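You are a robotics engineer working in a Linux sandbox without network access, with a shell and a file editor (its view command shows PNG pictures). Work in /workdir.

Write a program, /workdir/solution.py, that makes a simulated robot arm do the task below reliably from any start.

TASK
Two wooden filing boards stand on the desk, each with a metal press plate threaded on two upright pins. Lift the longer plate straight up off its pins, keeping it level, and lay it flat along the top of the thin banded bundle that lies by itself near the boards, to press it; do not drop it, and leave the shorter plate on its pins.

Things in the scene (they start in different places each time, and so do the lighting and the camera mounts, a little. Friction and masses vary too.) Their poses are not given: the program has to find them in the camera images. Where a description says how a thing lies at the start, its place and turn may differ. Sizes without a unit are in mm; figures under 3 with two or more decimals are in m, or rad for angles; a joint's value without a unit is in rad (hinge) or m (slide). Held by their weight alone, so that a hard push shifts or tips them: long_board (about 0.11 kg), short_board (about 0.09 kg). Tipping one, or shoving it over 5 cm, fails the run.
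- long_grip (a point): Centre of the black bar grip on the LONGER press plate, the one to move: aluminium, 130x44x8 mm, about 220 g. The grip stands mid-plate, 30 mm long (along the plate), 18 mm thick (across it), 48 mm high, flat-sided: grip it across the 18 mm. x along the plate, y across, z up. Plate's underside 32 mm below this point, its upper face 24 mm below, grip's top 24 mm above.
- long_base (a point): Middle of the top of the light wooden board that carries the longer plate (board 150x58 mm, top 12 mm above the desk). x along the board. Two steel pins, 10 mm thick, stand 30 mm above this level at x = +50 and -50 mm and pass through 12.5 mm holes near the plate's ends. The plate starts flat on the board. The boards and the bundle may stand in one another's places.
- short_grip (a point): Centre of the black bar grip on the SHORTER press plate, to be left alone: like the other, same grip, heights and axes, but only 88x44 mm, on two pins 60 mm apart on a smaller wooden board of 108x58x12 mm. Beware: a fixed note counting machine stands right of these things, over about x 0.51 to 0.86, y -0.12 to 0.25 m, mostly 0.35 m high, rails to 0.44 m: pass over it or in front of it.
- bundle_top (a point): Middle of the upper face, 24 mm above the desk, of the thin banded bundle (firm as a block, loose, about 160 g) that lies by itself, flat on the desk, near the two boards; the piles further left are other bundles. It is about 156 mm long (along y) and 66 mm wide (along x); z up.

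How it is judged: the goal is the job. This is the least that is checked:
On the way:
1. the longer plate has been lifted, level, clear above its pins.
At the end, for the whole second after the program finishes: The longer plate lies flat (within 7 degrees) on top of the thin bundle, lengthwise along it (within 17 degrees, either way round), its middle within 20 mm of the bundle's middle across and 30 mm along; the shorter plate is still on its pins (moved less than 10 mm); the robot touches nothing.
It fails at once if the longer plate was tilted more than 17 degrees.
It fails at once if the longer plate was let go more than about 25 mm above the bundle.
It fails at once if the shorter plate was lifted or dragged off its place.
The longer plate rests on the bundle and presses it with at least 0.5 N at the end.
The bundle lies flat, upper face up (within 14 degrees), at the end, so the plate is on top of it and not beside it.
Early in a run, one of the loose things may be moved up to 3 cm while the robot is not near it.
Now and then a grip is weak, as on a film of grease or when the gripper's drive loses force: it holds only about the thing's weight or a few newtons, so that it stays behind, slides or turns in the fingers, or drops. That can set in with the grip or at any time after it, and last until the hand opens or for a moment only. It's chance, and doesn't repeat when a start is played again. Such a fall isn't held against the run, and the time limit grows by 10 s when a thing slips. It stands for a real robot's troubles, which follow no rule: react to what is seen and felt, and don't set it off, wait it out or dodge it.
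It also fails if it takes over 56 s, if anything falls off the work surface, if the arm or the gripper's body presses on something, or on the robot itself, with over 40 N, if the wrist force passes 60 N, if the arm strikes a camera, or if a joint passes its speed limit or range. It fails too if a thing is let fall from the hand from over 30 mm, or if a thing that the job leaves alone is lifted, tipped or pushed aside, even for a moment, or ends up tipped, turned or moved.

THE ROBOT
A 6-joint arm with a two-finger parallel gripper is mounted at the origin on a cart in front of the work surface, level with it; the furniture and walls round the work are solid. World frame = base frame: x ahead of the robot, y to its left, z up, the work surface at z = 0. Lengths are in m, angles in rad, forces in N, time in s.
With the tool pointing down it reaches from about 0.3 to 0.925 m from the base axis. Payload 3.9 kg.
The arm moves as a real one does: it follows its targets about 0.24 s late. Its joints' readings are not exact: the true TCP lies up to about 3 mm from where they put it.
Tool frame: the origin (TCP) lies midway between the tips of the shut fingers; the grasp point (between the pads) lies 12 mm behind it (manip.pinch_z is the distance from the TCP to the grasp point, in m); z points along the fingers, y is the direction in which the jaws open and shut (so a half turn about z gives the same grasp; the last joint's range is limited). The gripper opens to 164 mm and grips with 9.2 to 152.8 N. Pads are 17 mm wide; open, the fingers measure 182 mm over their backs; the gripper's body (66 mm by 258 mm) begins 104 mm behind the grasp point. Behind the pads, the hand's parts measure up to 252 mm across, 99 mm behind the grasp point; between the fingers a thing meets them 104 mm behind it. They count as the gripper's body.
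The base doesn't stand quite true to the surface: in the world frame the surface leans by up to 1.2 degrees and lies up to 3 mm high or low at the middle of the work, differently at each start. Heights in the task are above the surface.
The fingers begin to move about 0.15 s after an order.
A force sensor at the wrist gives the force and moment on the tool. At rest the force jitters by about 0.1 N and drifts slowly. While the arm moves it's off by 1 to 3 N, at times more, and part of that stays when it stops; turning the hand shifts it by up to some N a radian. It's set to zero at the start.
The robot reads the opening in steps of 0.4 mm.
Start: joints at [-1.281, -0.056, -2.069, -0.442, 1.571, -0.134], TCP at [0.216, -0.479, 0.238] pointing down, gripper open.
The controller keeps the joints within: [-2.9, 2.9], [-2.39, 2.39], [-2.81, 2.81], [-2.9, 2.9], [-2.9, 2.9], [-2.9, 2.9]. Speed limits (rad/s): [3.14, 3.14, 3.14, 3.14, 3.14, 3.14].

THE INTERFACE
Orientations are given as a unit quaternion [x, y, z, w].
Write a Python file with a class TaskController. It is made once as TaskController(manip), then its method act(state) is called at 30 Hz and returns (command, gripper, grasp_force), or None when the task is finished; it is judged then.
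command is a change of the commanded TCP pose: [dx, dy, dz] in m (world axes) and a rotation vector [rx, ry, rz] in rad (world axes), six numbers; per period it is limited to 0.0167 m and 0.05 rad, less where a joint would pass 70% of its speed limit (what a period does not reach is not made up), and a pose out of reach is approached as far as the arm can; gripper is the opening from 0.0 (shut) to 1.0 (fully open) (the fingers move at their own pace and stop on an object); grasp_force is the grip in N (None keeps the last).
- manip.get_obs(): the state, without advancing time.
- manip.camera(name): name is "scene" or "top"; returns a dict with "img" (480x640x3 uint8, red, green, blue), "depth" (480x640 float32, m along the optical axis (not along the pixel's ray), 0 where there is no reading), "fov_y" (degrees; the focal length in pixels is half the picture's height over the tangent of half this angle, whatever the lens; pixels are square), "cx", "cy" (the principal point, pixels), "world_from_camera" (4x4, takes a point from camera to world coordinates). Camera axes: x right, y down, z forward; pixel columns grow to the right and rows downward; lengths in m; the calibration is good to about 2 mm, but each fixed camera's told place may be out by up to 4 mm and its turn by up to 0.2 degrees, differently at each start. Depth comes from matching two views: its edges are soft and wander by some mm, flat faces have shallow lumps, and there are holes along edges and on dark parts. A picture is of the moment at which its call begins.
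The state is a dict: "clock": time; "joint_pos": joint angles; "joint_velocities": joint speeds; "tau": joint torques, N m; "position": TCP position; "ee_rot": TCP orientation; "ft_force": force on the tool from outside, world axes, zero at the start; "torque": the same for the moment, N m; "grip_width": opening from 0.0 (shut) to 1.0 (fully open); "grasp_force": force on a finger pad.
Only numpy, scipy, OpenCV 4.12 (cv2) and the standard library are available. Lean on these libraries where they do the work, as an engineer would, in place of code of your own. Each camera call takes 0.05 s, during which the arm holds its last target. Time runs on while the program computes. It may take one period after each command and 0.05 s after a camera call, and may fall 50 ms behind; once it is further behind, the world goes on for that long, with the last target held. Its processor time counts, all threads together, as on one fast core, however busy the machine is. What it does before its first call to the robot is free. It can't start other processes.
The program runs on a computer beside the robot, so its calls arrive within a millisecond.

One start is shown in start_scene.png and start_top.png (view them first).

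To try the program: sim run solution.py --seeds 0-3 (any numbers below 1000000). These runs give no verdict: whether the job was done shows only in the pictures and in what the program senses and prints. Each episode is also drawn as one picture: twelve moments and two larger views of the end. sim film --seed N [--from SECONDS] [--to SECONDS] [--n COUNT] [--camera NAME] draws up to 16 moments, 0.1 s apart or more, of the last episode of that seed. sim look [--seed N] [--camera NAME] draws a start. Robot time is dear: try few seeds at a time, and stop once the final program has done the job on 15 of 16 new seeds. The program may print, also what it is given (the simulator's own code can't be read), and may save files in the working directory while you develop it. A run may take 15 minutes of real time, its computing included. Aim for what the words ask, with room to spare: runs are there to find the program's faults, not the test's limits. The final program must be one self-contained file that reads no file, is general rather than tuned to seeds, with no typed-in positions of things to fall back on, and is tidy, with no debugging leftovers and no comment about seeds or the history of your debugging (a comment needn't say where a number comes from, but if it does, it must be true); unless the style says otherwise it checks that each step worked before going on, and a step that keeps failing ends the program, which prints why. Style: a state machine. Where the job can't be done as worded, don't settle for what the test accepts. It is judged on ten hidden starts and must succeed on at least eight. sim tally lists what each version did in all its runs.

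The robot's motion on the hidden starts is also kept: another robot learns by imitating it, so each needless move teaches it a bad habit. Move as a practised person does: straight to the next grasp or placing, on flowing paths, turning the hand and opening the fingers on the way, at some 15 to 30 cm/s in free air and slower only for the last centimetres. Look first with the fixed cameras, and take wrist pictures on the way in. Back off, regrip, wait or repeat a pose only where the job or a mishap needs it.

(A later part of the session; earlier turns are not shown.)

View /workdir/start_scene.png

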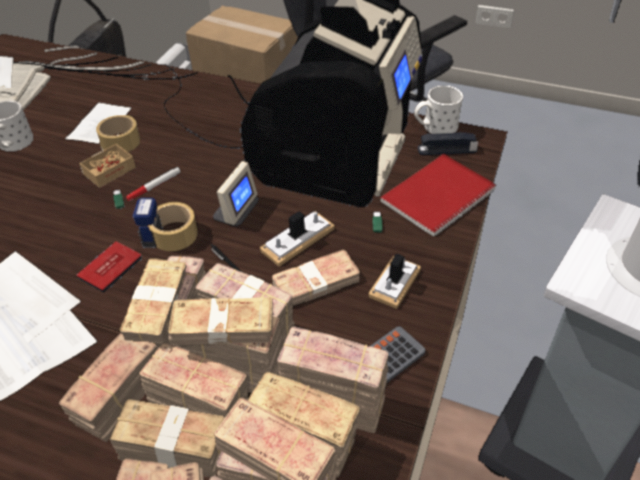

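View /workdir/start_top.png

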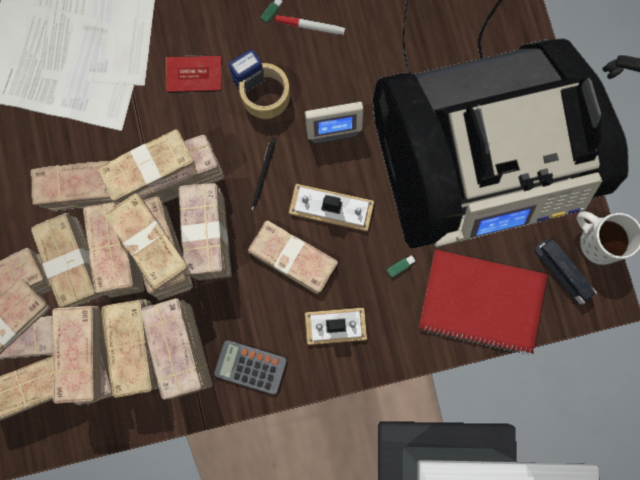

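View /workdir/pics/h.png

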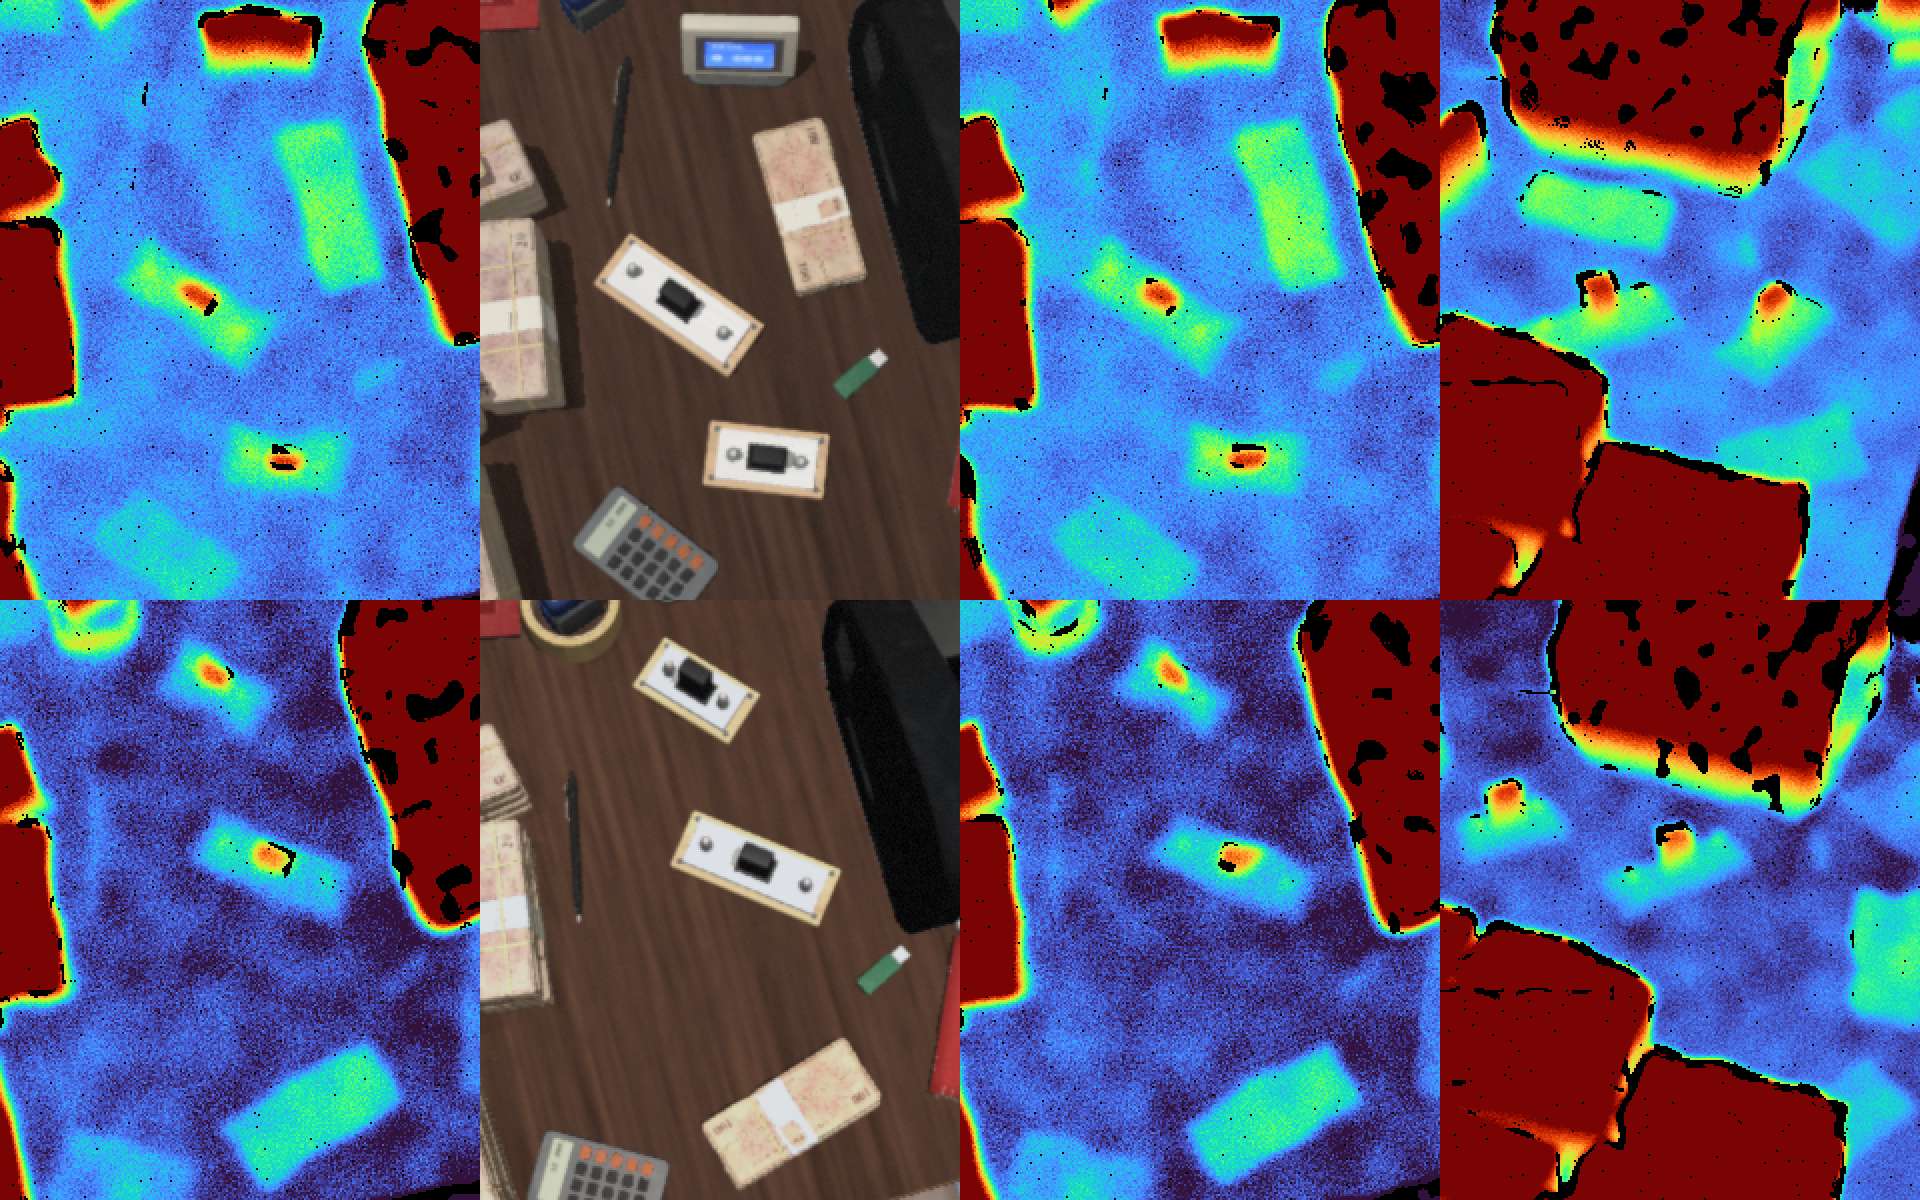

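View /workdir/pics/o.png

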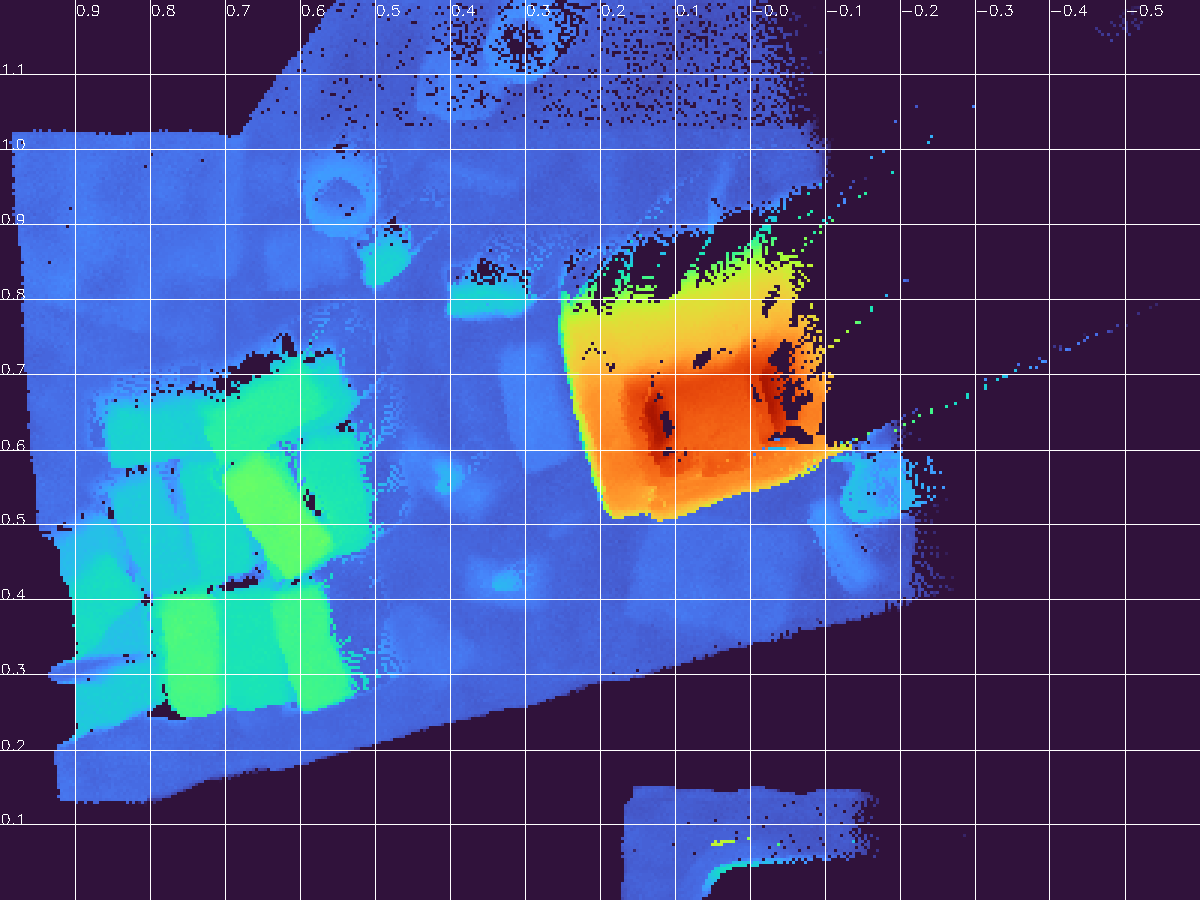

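```bash
cd /workdir; time sim look --seed 100 --camera top; sim look --seed 100 --camera foo; sim film --help; ls pics
```

```text
picture: /workdir/pics/look_1.png
usage: sim film [-h] [--seed SEED] [--from START] [--to STOP] [--n N]
                [--camera CAMERA]

options:
  -h, --help       show this help message and exit
  --seed SEED
  --from START
  --to STOP
  --n N
  --camera CAMERA
all_scene.png
all_top.png
h.png
look_1.png
o.png

real	0m2.244s
user	0m0.031s
sys	0m0.000s
refused: cameras: scene, top
```

```bash
cd /workdir; mkdir -p looks; for s in $(seq 8 55); do p=$(sim look --seed $s --camera top | awk '{print $2}'); mv $p looks/$s.png; done; python3 -c "
import cv2,numpy as np
ims=[]
for s in range(8,56):
    im=cv2.imread('looks/%d.png'%s); im=im[60:400,190:450].copy(); cv2.putText(im,str(s),(5,20),0,.7,(0,255,0),2); ims.append(im)
print(cv2.imread('looks/8.png').shape)
for k in range(2): cv2.imwrite('pics/sv%d.png'%k,np.vstack([np.hstack(ims[k*24+i:k*24+i+8]) for i in range(0,24,8)]))
"
```

View /workdir/pics/sv0.png

View /workdir/pics/sv1.png

```text
(480, 640, 3)
```

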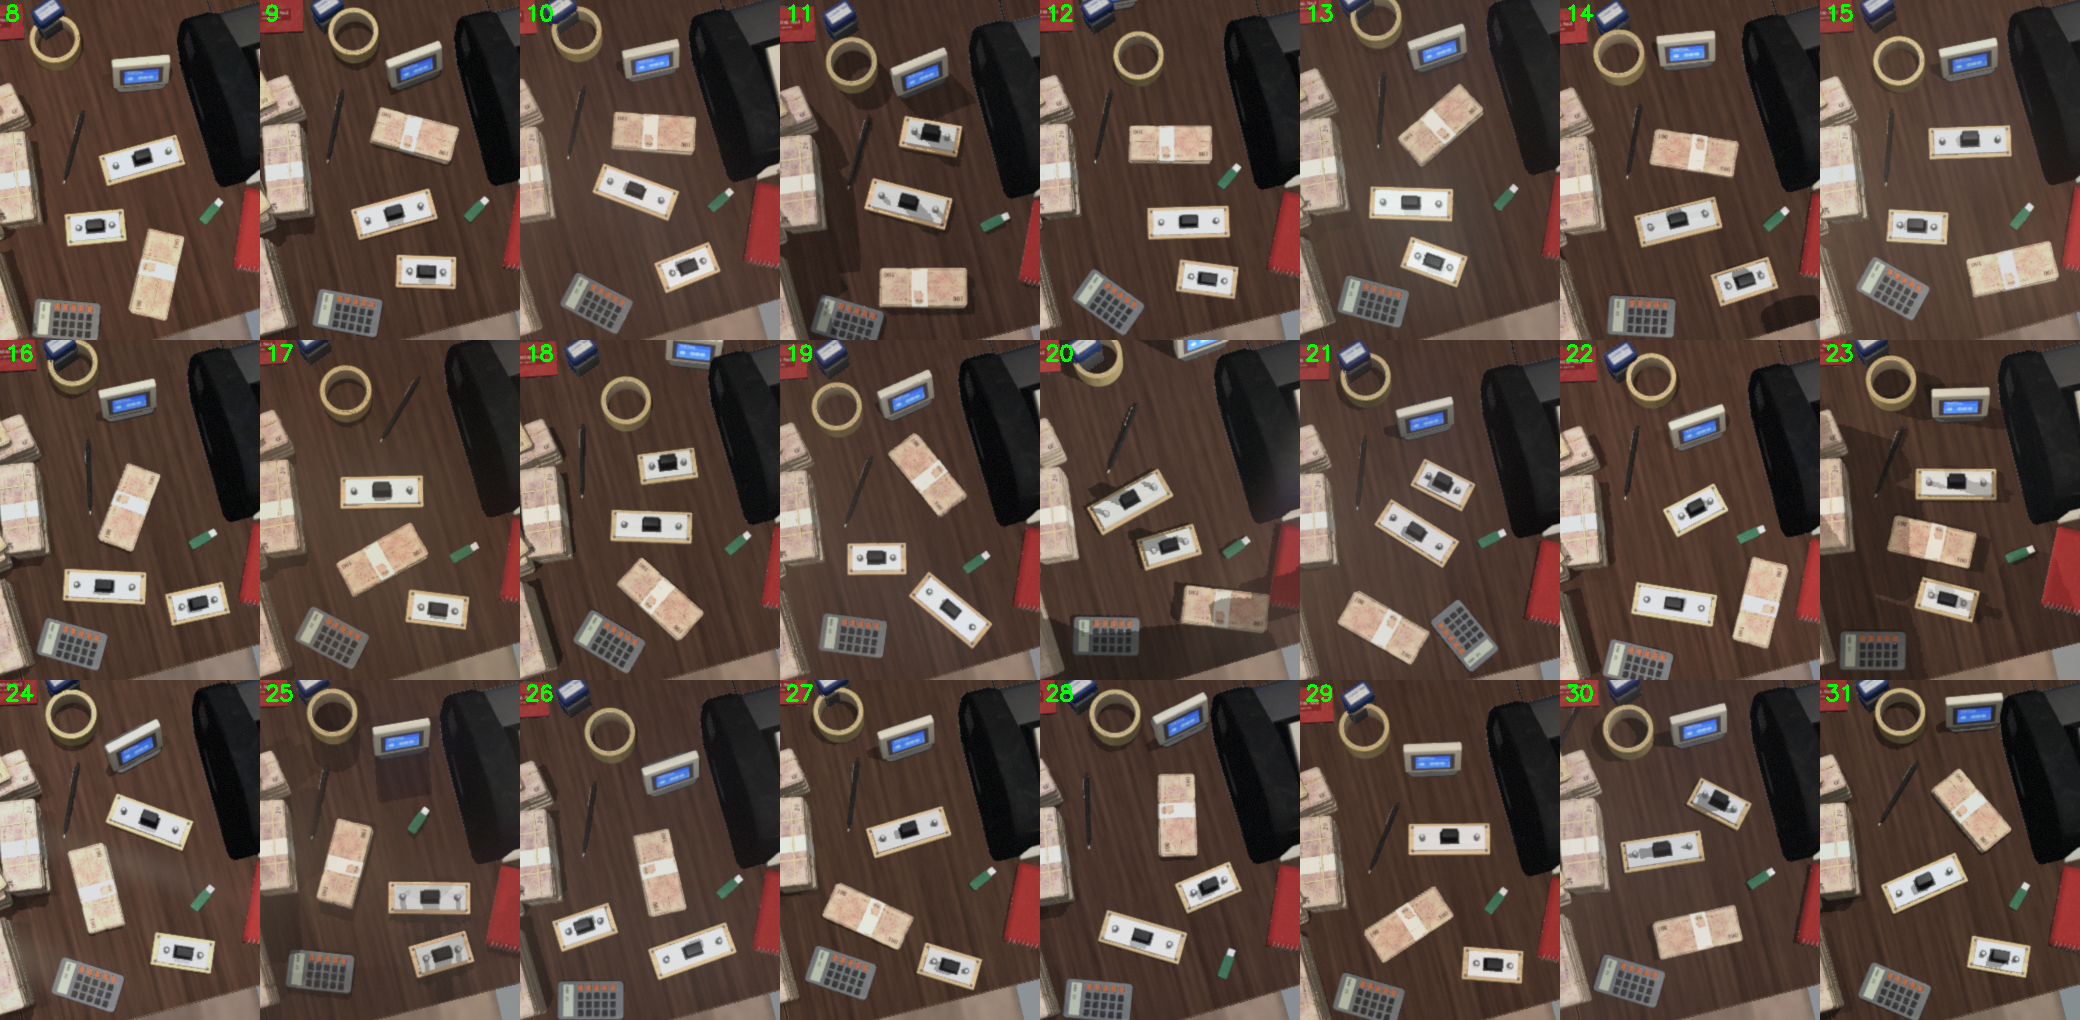

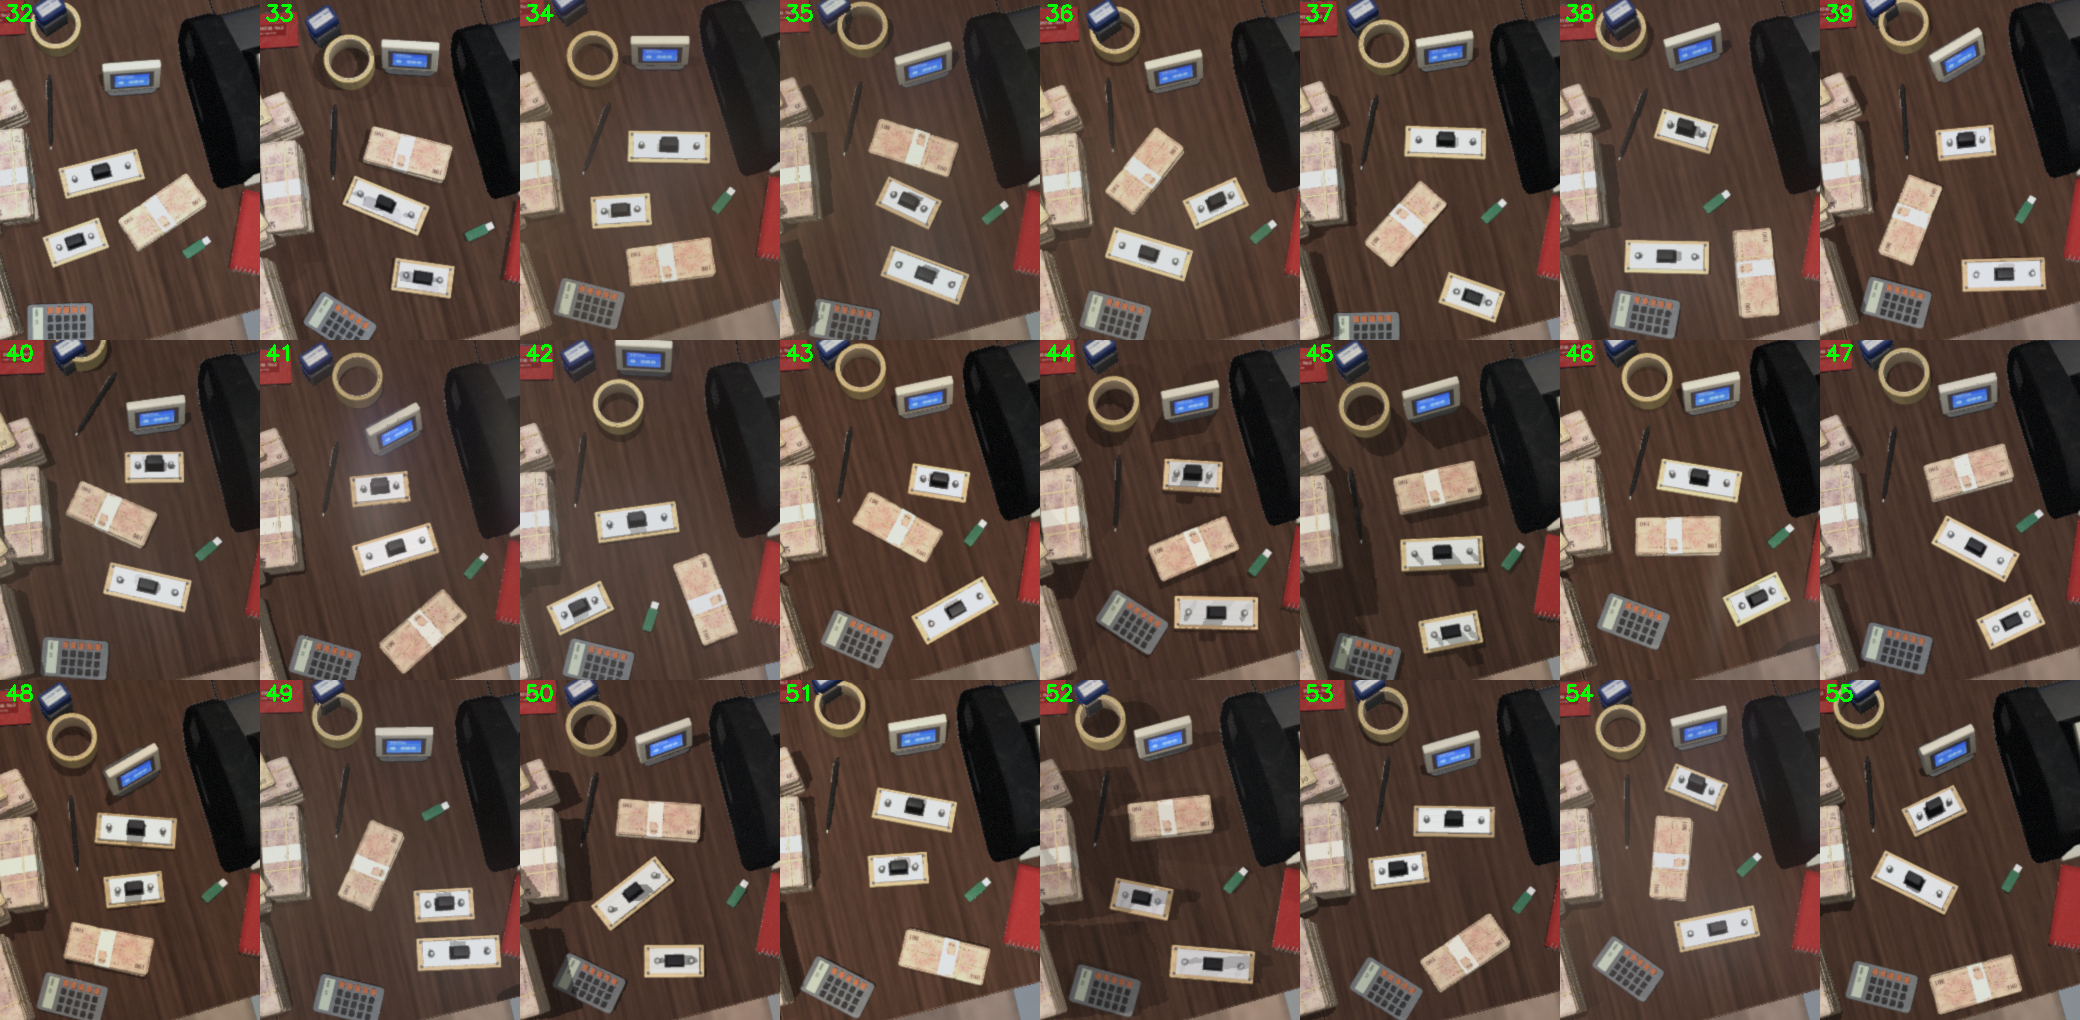

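```bash
cd /workdir; cat > probe.py <<'E'
import numpy as np, pickle
from scipy.spatial.transform import Rotation as R
def down(y): return R.from_euler('z',y)*R.from_euler('x',np.pi)
class TaskController:
    def __init__(s, manip):
        s.m=manip; s.g=s.run(); s.log=[]; s.pics={}
    def act(s, st):
        s.st=st
        r=next(s.g,None)
        if r is None:
            pickle.dump((s.log,s.pics),open('data/probe.pkl','wb')); return None
        s.log.append((st,s.p.copy(),s.yaw,r[1])); return r
    def go(s,p,yaw,T,g):
        p0,y0=s.p.copy(),s.yaw; n=int(T*30)
        for i in range(1,n+1):
            u=i/n; u=u*u*(3-2*u); q=p0+(np.array(p)-p0)*u; y=y0+(yaw-y0)*u
            c=np.r_[q-s.p,0,0,y-s.yaw]; s.p,s.yaw=q,y
            yield c,g,25
    def snap(s,n): s.pics[n]=(s.m.get_obs(),s.m.camera('top'),s.m.camera('scene'))
    def run(s):
        s.p=s.st['position'].copy(); s.yaw=-1.147
        s.snap('0')
        yield from s.go([.37,0,.25],0,2,.4)
        s.snap('1')
        yield from s.go([.42,.33,.22],0.7,1.5,.4)
        yield from s.go([.55,.37,.16],1.57,1.3,.4)
        yield from s.go(s.p,s.yaw,.8,.4)
        s.snap('2')
        yield from s.go(s.p,s.yaw,1.2,0)
        yield from s.go([.55,.40,.2],0.,1.8,.3)
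        yield from s.go(s.p,s.yaw,.8,.3)
        s.snap('3')
E
sim run probe.py --seeds 8 --film; python3 -c "
import pickle,numpy as np,cv2
np.set_printoptions(precision=4,suppress=True,linewidth=200)
log,pics=pickle.load(open('data/probe.pkl','rb'))
for st,p,y,g in log[::4]: print('%.3f'%st['clock'],p,st['position'],g,'%.3f %.1f'%(st['grip_width'],st['grasp_force']),st['ft_force'].round(2),st['joint_pos'].round(2))
cv2.imwrite('pics/p.png',np.vstack([np.hstack([pics[k][j]['img'][...,::-1] for k in '123']) for j in (1,2)]))
"
```

View /workdir/pics/p.png

```text
seed 8: ran (11.1 s)
  peaks (forces smoothed over 0.04 s; joint_speed as a share of its limit): {'wrist_N': 1.54, 'joint_speed': 0.42}
seed 8 drawn, picture: /workdir/pics/film_9_8.png
1 run
0.000 [ 0.216  -0.478   0.2383] [ 0.2158 -0.4784  0.2383] 0.4 0.999 0.0 [0. 0. 0.] [-1.28 -0.06 -2.07 -0.44  1.57 -0.13]
0.233 [ 0.2189 -0.469   0.2385] [ 0.2158 -0.4784  0.2385] 0.4 0.999 0.0 [ 0.16 -0.14 -0.32] [-1.28 -0.06 -2.07 -0.44  1.57 -0.13]
0.367 [ 0.2252 -0.4493  0.239 ] [ 0.217  -0.4762  0.2396] 0.4 0.929 0.0 [ 0.01 -0.61 -0.28] [-1.28 -0.06 -2.07 -0.44  1.57 -0.14]
0.500 [ 0.2344 -0.4207  0.2397] [ 0.2206 -0.4646  0.2395] 0.4 0.813 0.0 [-0.24 -1.54 -0.15] [-1.26 -0.08 -2.09 -0.44  1.57 -0.15]
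0.633 [ 0.246  -0.3849  0.2406] [ 0.2274 -0.4442  0.2399] 0.4 0.691 0.0 [-0.23  0.01  0.39] [-1.24 -0.12 -2.12 -0.43  1.57 -0.17]
0.767 [ 0.2593 -0.3436  0.2416] [ 0.237  -0.4157  0.2409] 0.4 0.570 0.0 [ 0.71 -0.76 -0.51] [-1.2  -0.18 -2.16 -0.42  1.57 -0.2 ]
0.900 [ 0.2738 -0.2984  0.2427] [ 0.249  -0.3803  0.2421] 0.4 0.449 0.0 [ 1.18  0.24 -0.63] [-1.15 -0.24 -2.21 -0.4   1.57 -0.24]
1.033 [ 0.2891 -0.2511  0.2439] [ 0.2627 -0.3395  0.2433] 0.4 0.403 0.0 [ 1.95 -0.91 -1.29] [-1.08 -0.32 -2.25 -0.37  1.57 -0.26]
1.167 [ 0.3044 -0.2034  0.245 ] [ 0.2776 -0.295   0.2443] 0.4 0.400 0.0 [ 2.04  2.22 -1.25] [-0.99 -0.39 -2.29 -0.33  1.57 -0.28]
1.300 [ 0.3194 -0.157   0.2462] [ 0.293  -0.2485  0.2454] 0.4 0.400 0.0 [ 2.2   1.18 -0.02] [-0.89 -0.45 -2.32 -0.3   1.57 -0.29]
1.433 [ 0.3334 -0.1135  0.2472] [ 0.3083 -0.2018  0.2463] 0.4 0.400 0.0 [-1.34  0.06 -0.27] [-0.77 -0.51 -2.34 -0.26  1.57 -0.29]
1.567 [ 0.3459 -0.0747  0.2482] [ 0.3229 -0.1564  0.2471] 0.4 0.400 0.0 [1.78 1.77 0.34] [-0.65 -0.54 -2.35 -0.24  1.57 -0.28]
1.700 [ 0.3564 -0.0423  0.249 ] [ 0.3362 -0.1141  0.248 ] 0.4 0.400 0.0 [0.35 1.55 0.09] [-0.53 -0.55 -2.35 -0.23  1.57 -0.26]
1.833 [ 0.3642 -0.018   0.2496] [ 0.3469 -0.0761  0.2479] 0.4 0.400 0.0 [-0.46  1.69  0.26] [-0.41 -0.55 -2.35 -0.23  1.57 -0.23]
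1.967 [ 0.3689 -0.0035  0.2499] [ 0.3559 -0.0447  0.2484] 0.4 0.400 0.0 [1.98 1.46 0.66] [-0.32 -0.54 -2.34 -0.23  1.57 -0.22]
2.100 [0.3701 0.0005 0.25  ] [ 0.3627 -0.0215  0.249 ] 0.4 0.400 0.0 [ 1.29  2.42 -1.62] [-0.25 -0.52 -2.34 -0.24  1.57 -0.2 ]
2.333 [0.3717 0.0113 0.249 ] [ 0.3684 -0.0034  0.2497] 0.4 0.400 0.0 [1.34 0.21 0.02] [-0.2  -0.51 -2.33 -0.25  1.57 -0.19]
2.467 [0.3752 0.0343 0.2469] [0.3701 0.0029 0.2497] 0.4 0.400 0.0 [ 0.76 -1.19 -0.32] [-0.18 -0.5  -2.33 -0.25  1.57 -0.19]
2.600 [0.3801 0.0667 0.2439] [0.3726 0.0166 0.2485] 0.4 0.400 0.0 [ 0.91 -1.36 -1.11] [-0.14 -0.49 -2.33 -0.26  1.57 -0.18]
2.733 [0.386  0.1057 0.2404] [0.3766 0.0398 0.2464] 0.4 0.400 0.0 [-1.35 -0.44 -0.84] [-0.08 -0.47 -2.32 -0.28  1.57 -0.17]
2.867 [0.3925 0.1485 0.2365] [0.382  0.0712 0.2437] 0.4 0.400 0.0 [ 1.18 -1.66 -0.18] [ 0.   -0.44 -2.32 -0.31  1.57 -0.15]
3.000 [0.3991 0.1924 0.2325] [0.3882 0.1089 0.2405] 0.4 0.400 0.0 [ 0.36 -1.59 -0.85] [ 0.1  -0.39 -2.3  -0.34  1.57 -0.14]
3.133 [0.4055 0.2345 0.2287] [0.3948 0.1503 0.2369] 0.4 0.400 0.0 [-0.24 -0.43 -0.32] [ 0.2  -0.33 -2.28 -0.38  1.57 -0.13]
3.267 [0.4112 0.2721 0.2253] [0.4013 0.1927 0.2332] 0.4 0.400 0.0 [ 1.04  1.63 -0.87] [ 0.29 -0.26 -2.25 -0.42  1.57 -0.12]
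3.400 [0.4158 0.3024 0.2225] [0.4073 0.2334 0.2296] 0.4 0.400 0.0 [1.36 0.63 0.47] [ 0.37 -0.19 -2.21 -0.45  1.57 -0.13]
3.533 [0.4189 0.3226 0.2207] [0.4123 0.2697 0.2262] 0.4 0.400 0.0 [ 0.44  3.01 -1.78] [ 0.44 -0.12 -2.17 -0.47  1.57 -0.14]
3.667 [0.42 0.33 0.22] [0.4161 0.2986 0.2233] 0.4 0.400 0.0 [2.38 1.79 0.75] [ 0.48 -0.07 -2.13 -0.49  1.57 -0.15]
3.800 [0.4238 0.3312 0.2182] [0.4185 0.3173 0.2213] 0.4 0.400 0.0 [ 2.19  1.76 -0.32] [ 0.51 -0.03 -2.1  -0.5   1.57 -0.16]
3.933 [0.4342 0.3344 0.2135] [0.4208 0.326  0.22  ] 0.4 0.400 0.0 [ 1.72  0.63 -0.32] [ 0.53 -0.02 -2.09 -0.5   1.57 -0.17]
4.067 [0.4493 0.339  0.2065] [0.4266 0.3306 0.2174] 0.4 0.400 0.0 [0.64 1.44 0.43] [ 0.53  0.01 -2.08 -0.51  1.57 -0.21]
4.200 [0.4677 0.3447 0.198 ] [0.4368 0.3352 0.2126] 0.4 0.400 0.0 [-0.56  0.35  0.16] [ 0.53  0.04 -2.06 -0.53  1.57 -0.29]
4.333 [0.4875 0.3508 0.1888] [0.4515 0.3402 0.2059] 0.4 0.400 0.0 [ 1.33  1.36 -1.29] [ 0.52  0.08 -2.03 -0.54  1.57 -0.39]
4.467 [0.5071 0.3568 0.1798] [0.4692 0.3459 0.1978] 0.4 0.400 0.0 [ 0.28 -0.86  0.25] [ 0.51  0.13 -2.   -0.56  1.57 -0.52]
4.600 [0.5248 0.3622 0.1716] [0.4883 0.3518 0.1891] 0.4 0.400 0.0 [0.86 1.47 2.26] [ 0.51  0.18 -1.97 -0.58  1.57 -0.65]
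4.733 [0.5389 0.3666 0.1651] [0.507  0.3575 0.1803] 0.4 0.400 0.0 [ 2.09  1.13 -1.41] [ 0.5   0.24 -1.93 -0.59  1.57 -0.79]
4.867 [0.5478 0.3693 0.161 ] [0.5238 0.3627 0.1724] 0.4 0.400 0.0 [2.42 1.87 1.54] [ 0.5   0.28 -1.89 -0.6   1.57 -0.9 ]
5.000 [0.55 0.37 0.16] [0.5368 0.3667 0.1661] 0.4 0.400 0.0 [ 1.23  1.06 -0.69] [ 0.49  0.32 -1.86 -0.61  1.57 -0.99]
5.133 [0.55 0.37 0.16] [0.5447 0.369  0.1622] 0.4 0.400 0.0 [ 1.3   1.47 -0.59] [ 0.49  0.34 -1.84 -0.61  1.57 -1.05]
5.267 [0.55 0.37 0.16] [0.548  0.3698 0.1608] 0.4 0.400 0.0 [ 1.2   1.66 -0.29] [ 0.49  0.35 -1.84 -0.61  1.57 -1.07]
5.400 [0.55 0.37 0.16] [0.5493 0.3699 0.1604] 0.4 0.400 0.0 [ 0.92  0.94 -0.2 ] [ 0.49  0.35 -1.83 -0.61  1.57 -1.08]
5.533 [0.55 0.37 0.16] [0.5498 0.3699 0.1604] 0.4 0.400 0.0 [ 1.03  1.3  -0.06] [ 0.49  0.35 -1.83 -0.61  1.57 -1.08]
5.667 [0.55 0.37 0.16] [0.55   0.3699 0.1603] 0.4 0.400 0.0 [ 1.03  1.29 -0.13] [ 0.49  0.35 -1.83 -0.61  1.57 -1.08]
5.800 [0.55 0.37 0.16] [0.55   0.3698 0.1602] 0 0.400 0.0 [ 1.29  1.68 -0.21] [ 0.49  0.35 -1.83 -0.61  1.57 -1.08]
6.033 [0.55 0.37 0.16] [0.55   0.3698 0.1602] 0 0.400 0.0 [ 1.21  1.36 -0.16] [ 0.49  0.35 -1.83 -0.61  1.57 -1.08]
6.167 [0.55 0.37 0.16] [0.5501 0.3698 0.1602] 0 0.330 0.0 [ 1.38  1.31 -0.  ] [ 0.49  0.35 -1.83 -0.61  1.57 -1.08]
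6.300 [0.55 0.37 0.16] [0.55   0.3698 0.1602] 0 0.211 0.0 [1.27 1.26 0.11] [ 0.49  0.35 -1.83 -0.61  1.57 -1.08]
6.433 [0.55 0.37 0.16] [0.5501 0.3698 0.1602] 0 0.092 0.0 [1.26 1.33 0.14] [ 0.49  0.35 -1.83 -0.61  1.57 -1.08]
6.567 [0.55 0.37 0.16] [0.5501 0.3698 0.1602] 0 0.007 0.0 [ 1.34  1.2  -0.07] [ 0.49  0.35 -1.83 -0.61  1.57 -1.08]
6.700 [0.55 0.37 0.16] [0.55   0.3698 0.1601] 0 0.002 0.0 [ 1.24  1.28 -0.18] [ 0.49  0.35 -1.83 -0.61  1.57 -1.08]
6.833 [0.55 0.37 0.16] [0.55   0.3698 0.1602] 0 0.002 0.0 [ 1.25  1.36 -0.08] [ 0.49  0.35 -1.83 -0.61  1.57 -1.08]
6.967 [0.55 0.37 0.16] [0.55   0.3698 0.1602] 0 0.002 0.0 [1.28 1.27 0.12] [ 0.49  0.35 -1.83 -0.61  1.57 -1.08]
7.100 [0.55 0.37 0.16] [0.55   0.3698 0.1602] 0.3 0.002 0.0 [ 1.1   1.4  -0.06] [ 0.49  0.35 -1.83 -0.61  1.57 -1.08]
7.233 [0.55   0.3707 0.161 ] [0.55   0.3698 0.1602] 0.3 0.002 0.0 [ 1.24  1.13 -0.11] [ 0.49  0.35 -1.83 -0.61  1.57 -1.08]
7.367 [0.55   0.3722 0.163 ] [0.5505 0.37   0.1607] 0.3 0.073 0.0 [ 0.8   0.79 -0.54] [ 0.49  0.35 -1.83 -0.61  1.57 -1.07]
7.500 [0.55   0.3744 0.1658] [0.5507 0.3704 0.1613] 0.3 0.192 0.0 [1.27 1.69 1.16] [ 0.49  0.35 -1.83 -0.61  1.57 -1.02]
7.633 [0.55   0.377  0.1694] [0.5507 0.3717 0.1629] 0.3 0.289 0.0 [ 0.92  1.71 -1.2 ] [ 0.49  0.35 -1.82 -0.6   1.57 -0.94]
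7.767 [0.55   0.3801 0.1734] [0.5508 0.3738 0.1657] 0.3 0.298 0.0 [1.7  2.36 0.26] [ 0.49  0.35 -1.82 -0.6   1.57 -0.83]
7.900 [0.55   0.3833 0.1778] [0.5507 0.3765 0.1691] 0.3 0.301 0.0 [ 1.44  0.93 -0.74] [ 0.49  0.35 -1.81 -0.58  1.57 -0.69]
8.033 [0.55   0.3867 0.1822] [0.5508 0.3794 0.1731] 0.3 0.301 0.0 [ 0.88  1.5  -0.21] [ 0.5   0.35 -1.8  -0.57  1.57 -0.53]
8.167 [0.55   0.3899 0.1866] [0.5508 0.3826 0.1774] 0.3 0.301 0.0 [ 0.31 -0.18  0.69] [ 0.5   0.35 -1.79 -0.56  1.57 -0.36]
8.300 [0.55   0.393  0.1906] [0.5508 0.3859 0.1817] 0.3 0.301 0.0 [2.2  0.46 0.68] [ 0.51  0.34 -1.77 -0.55  1.57 -0.18]
8.433 [0.55   0.3956 0.1942] [0.5508 0.3891 0.1859] 0.3 0.301 0.0 [ 1.4   1.43 -0.08] [ 0.51  0.34 -1.76 -0.53  1.57 -0.01]
8.567 [0.55   0.3978 0.197 ] [0.5508 0.3921 0.1899] 0.3 0.301 0.0 [ 0.48  0.37 -0.8 ] [ 0.51  0.34 -1.75 -0.52  1.57  0.15]
8.700 [0.55   0.3993 0.199 ] [0.5508 0.3946 0.1933] 0.3 0.301 0.0 [ 1.7   0.52 -0.24] [ 0.52  0.34 -1.74 -0.51  1.57  0.28]
8.833 [0.55 0.4  0.2 ] [0.5508 0.3967 0.1961] 0.3 0.301 0.0 [ 0.39  0.64 -1.05] [ 0.52  0.34 -1.73 -0.5   1.57  0.39]
8.967 [0.55 0.4  0.2 ] [0.5508 0.3981 0.198 ] 0.3 0.301 0.0 [2.14 0.28 0.04] [ 0.52  0.34 -1.73 -0.49  1.57  0.47]
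9.100 [0.55 0.4  0.2 ] [0.5507 0.3988 0.1989] 0.3 0.301 0.0 [ 1.12 -0.18  0.09] [ 0.52  0.34 -1.72 -0.49  1.57  0.51]
9.233 [0.55 0.4  0.2 ] [0.5505 0.3993 0.1996] 0.3 0.301 0.0 [ 0.81  0.22 -0.32] [ 0.52  0.34 -1.72 -0.49  1.57  0.52]
9.367 [0.55 0.4  0.2 ] [0.5502 0.3996 0.2   ] 0.3 0.301 0.0 [0.9  0.32 0.04] [ 0.52  0.34 -1.72 -0.49  1.57  0.52]
9.500 [0.55 0.4  0.2 ] [0.5501 0.3997 0.2001] 0.3 0.301 0.0 [ 0.49  0.69 -0.06] [ 0.52  0.34 -1.72 -0.49  1.57  0.52]
9.633 [0.55 0.4  0.2 ] [0.5501 0.3998 0.2002] 0.3 0.301 0.0 [ 0.71  0.52 -0.1 ] [ 0.53  0.34 -1.72 -0.49  1.57  0.52]
```

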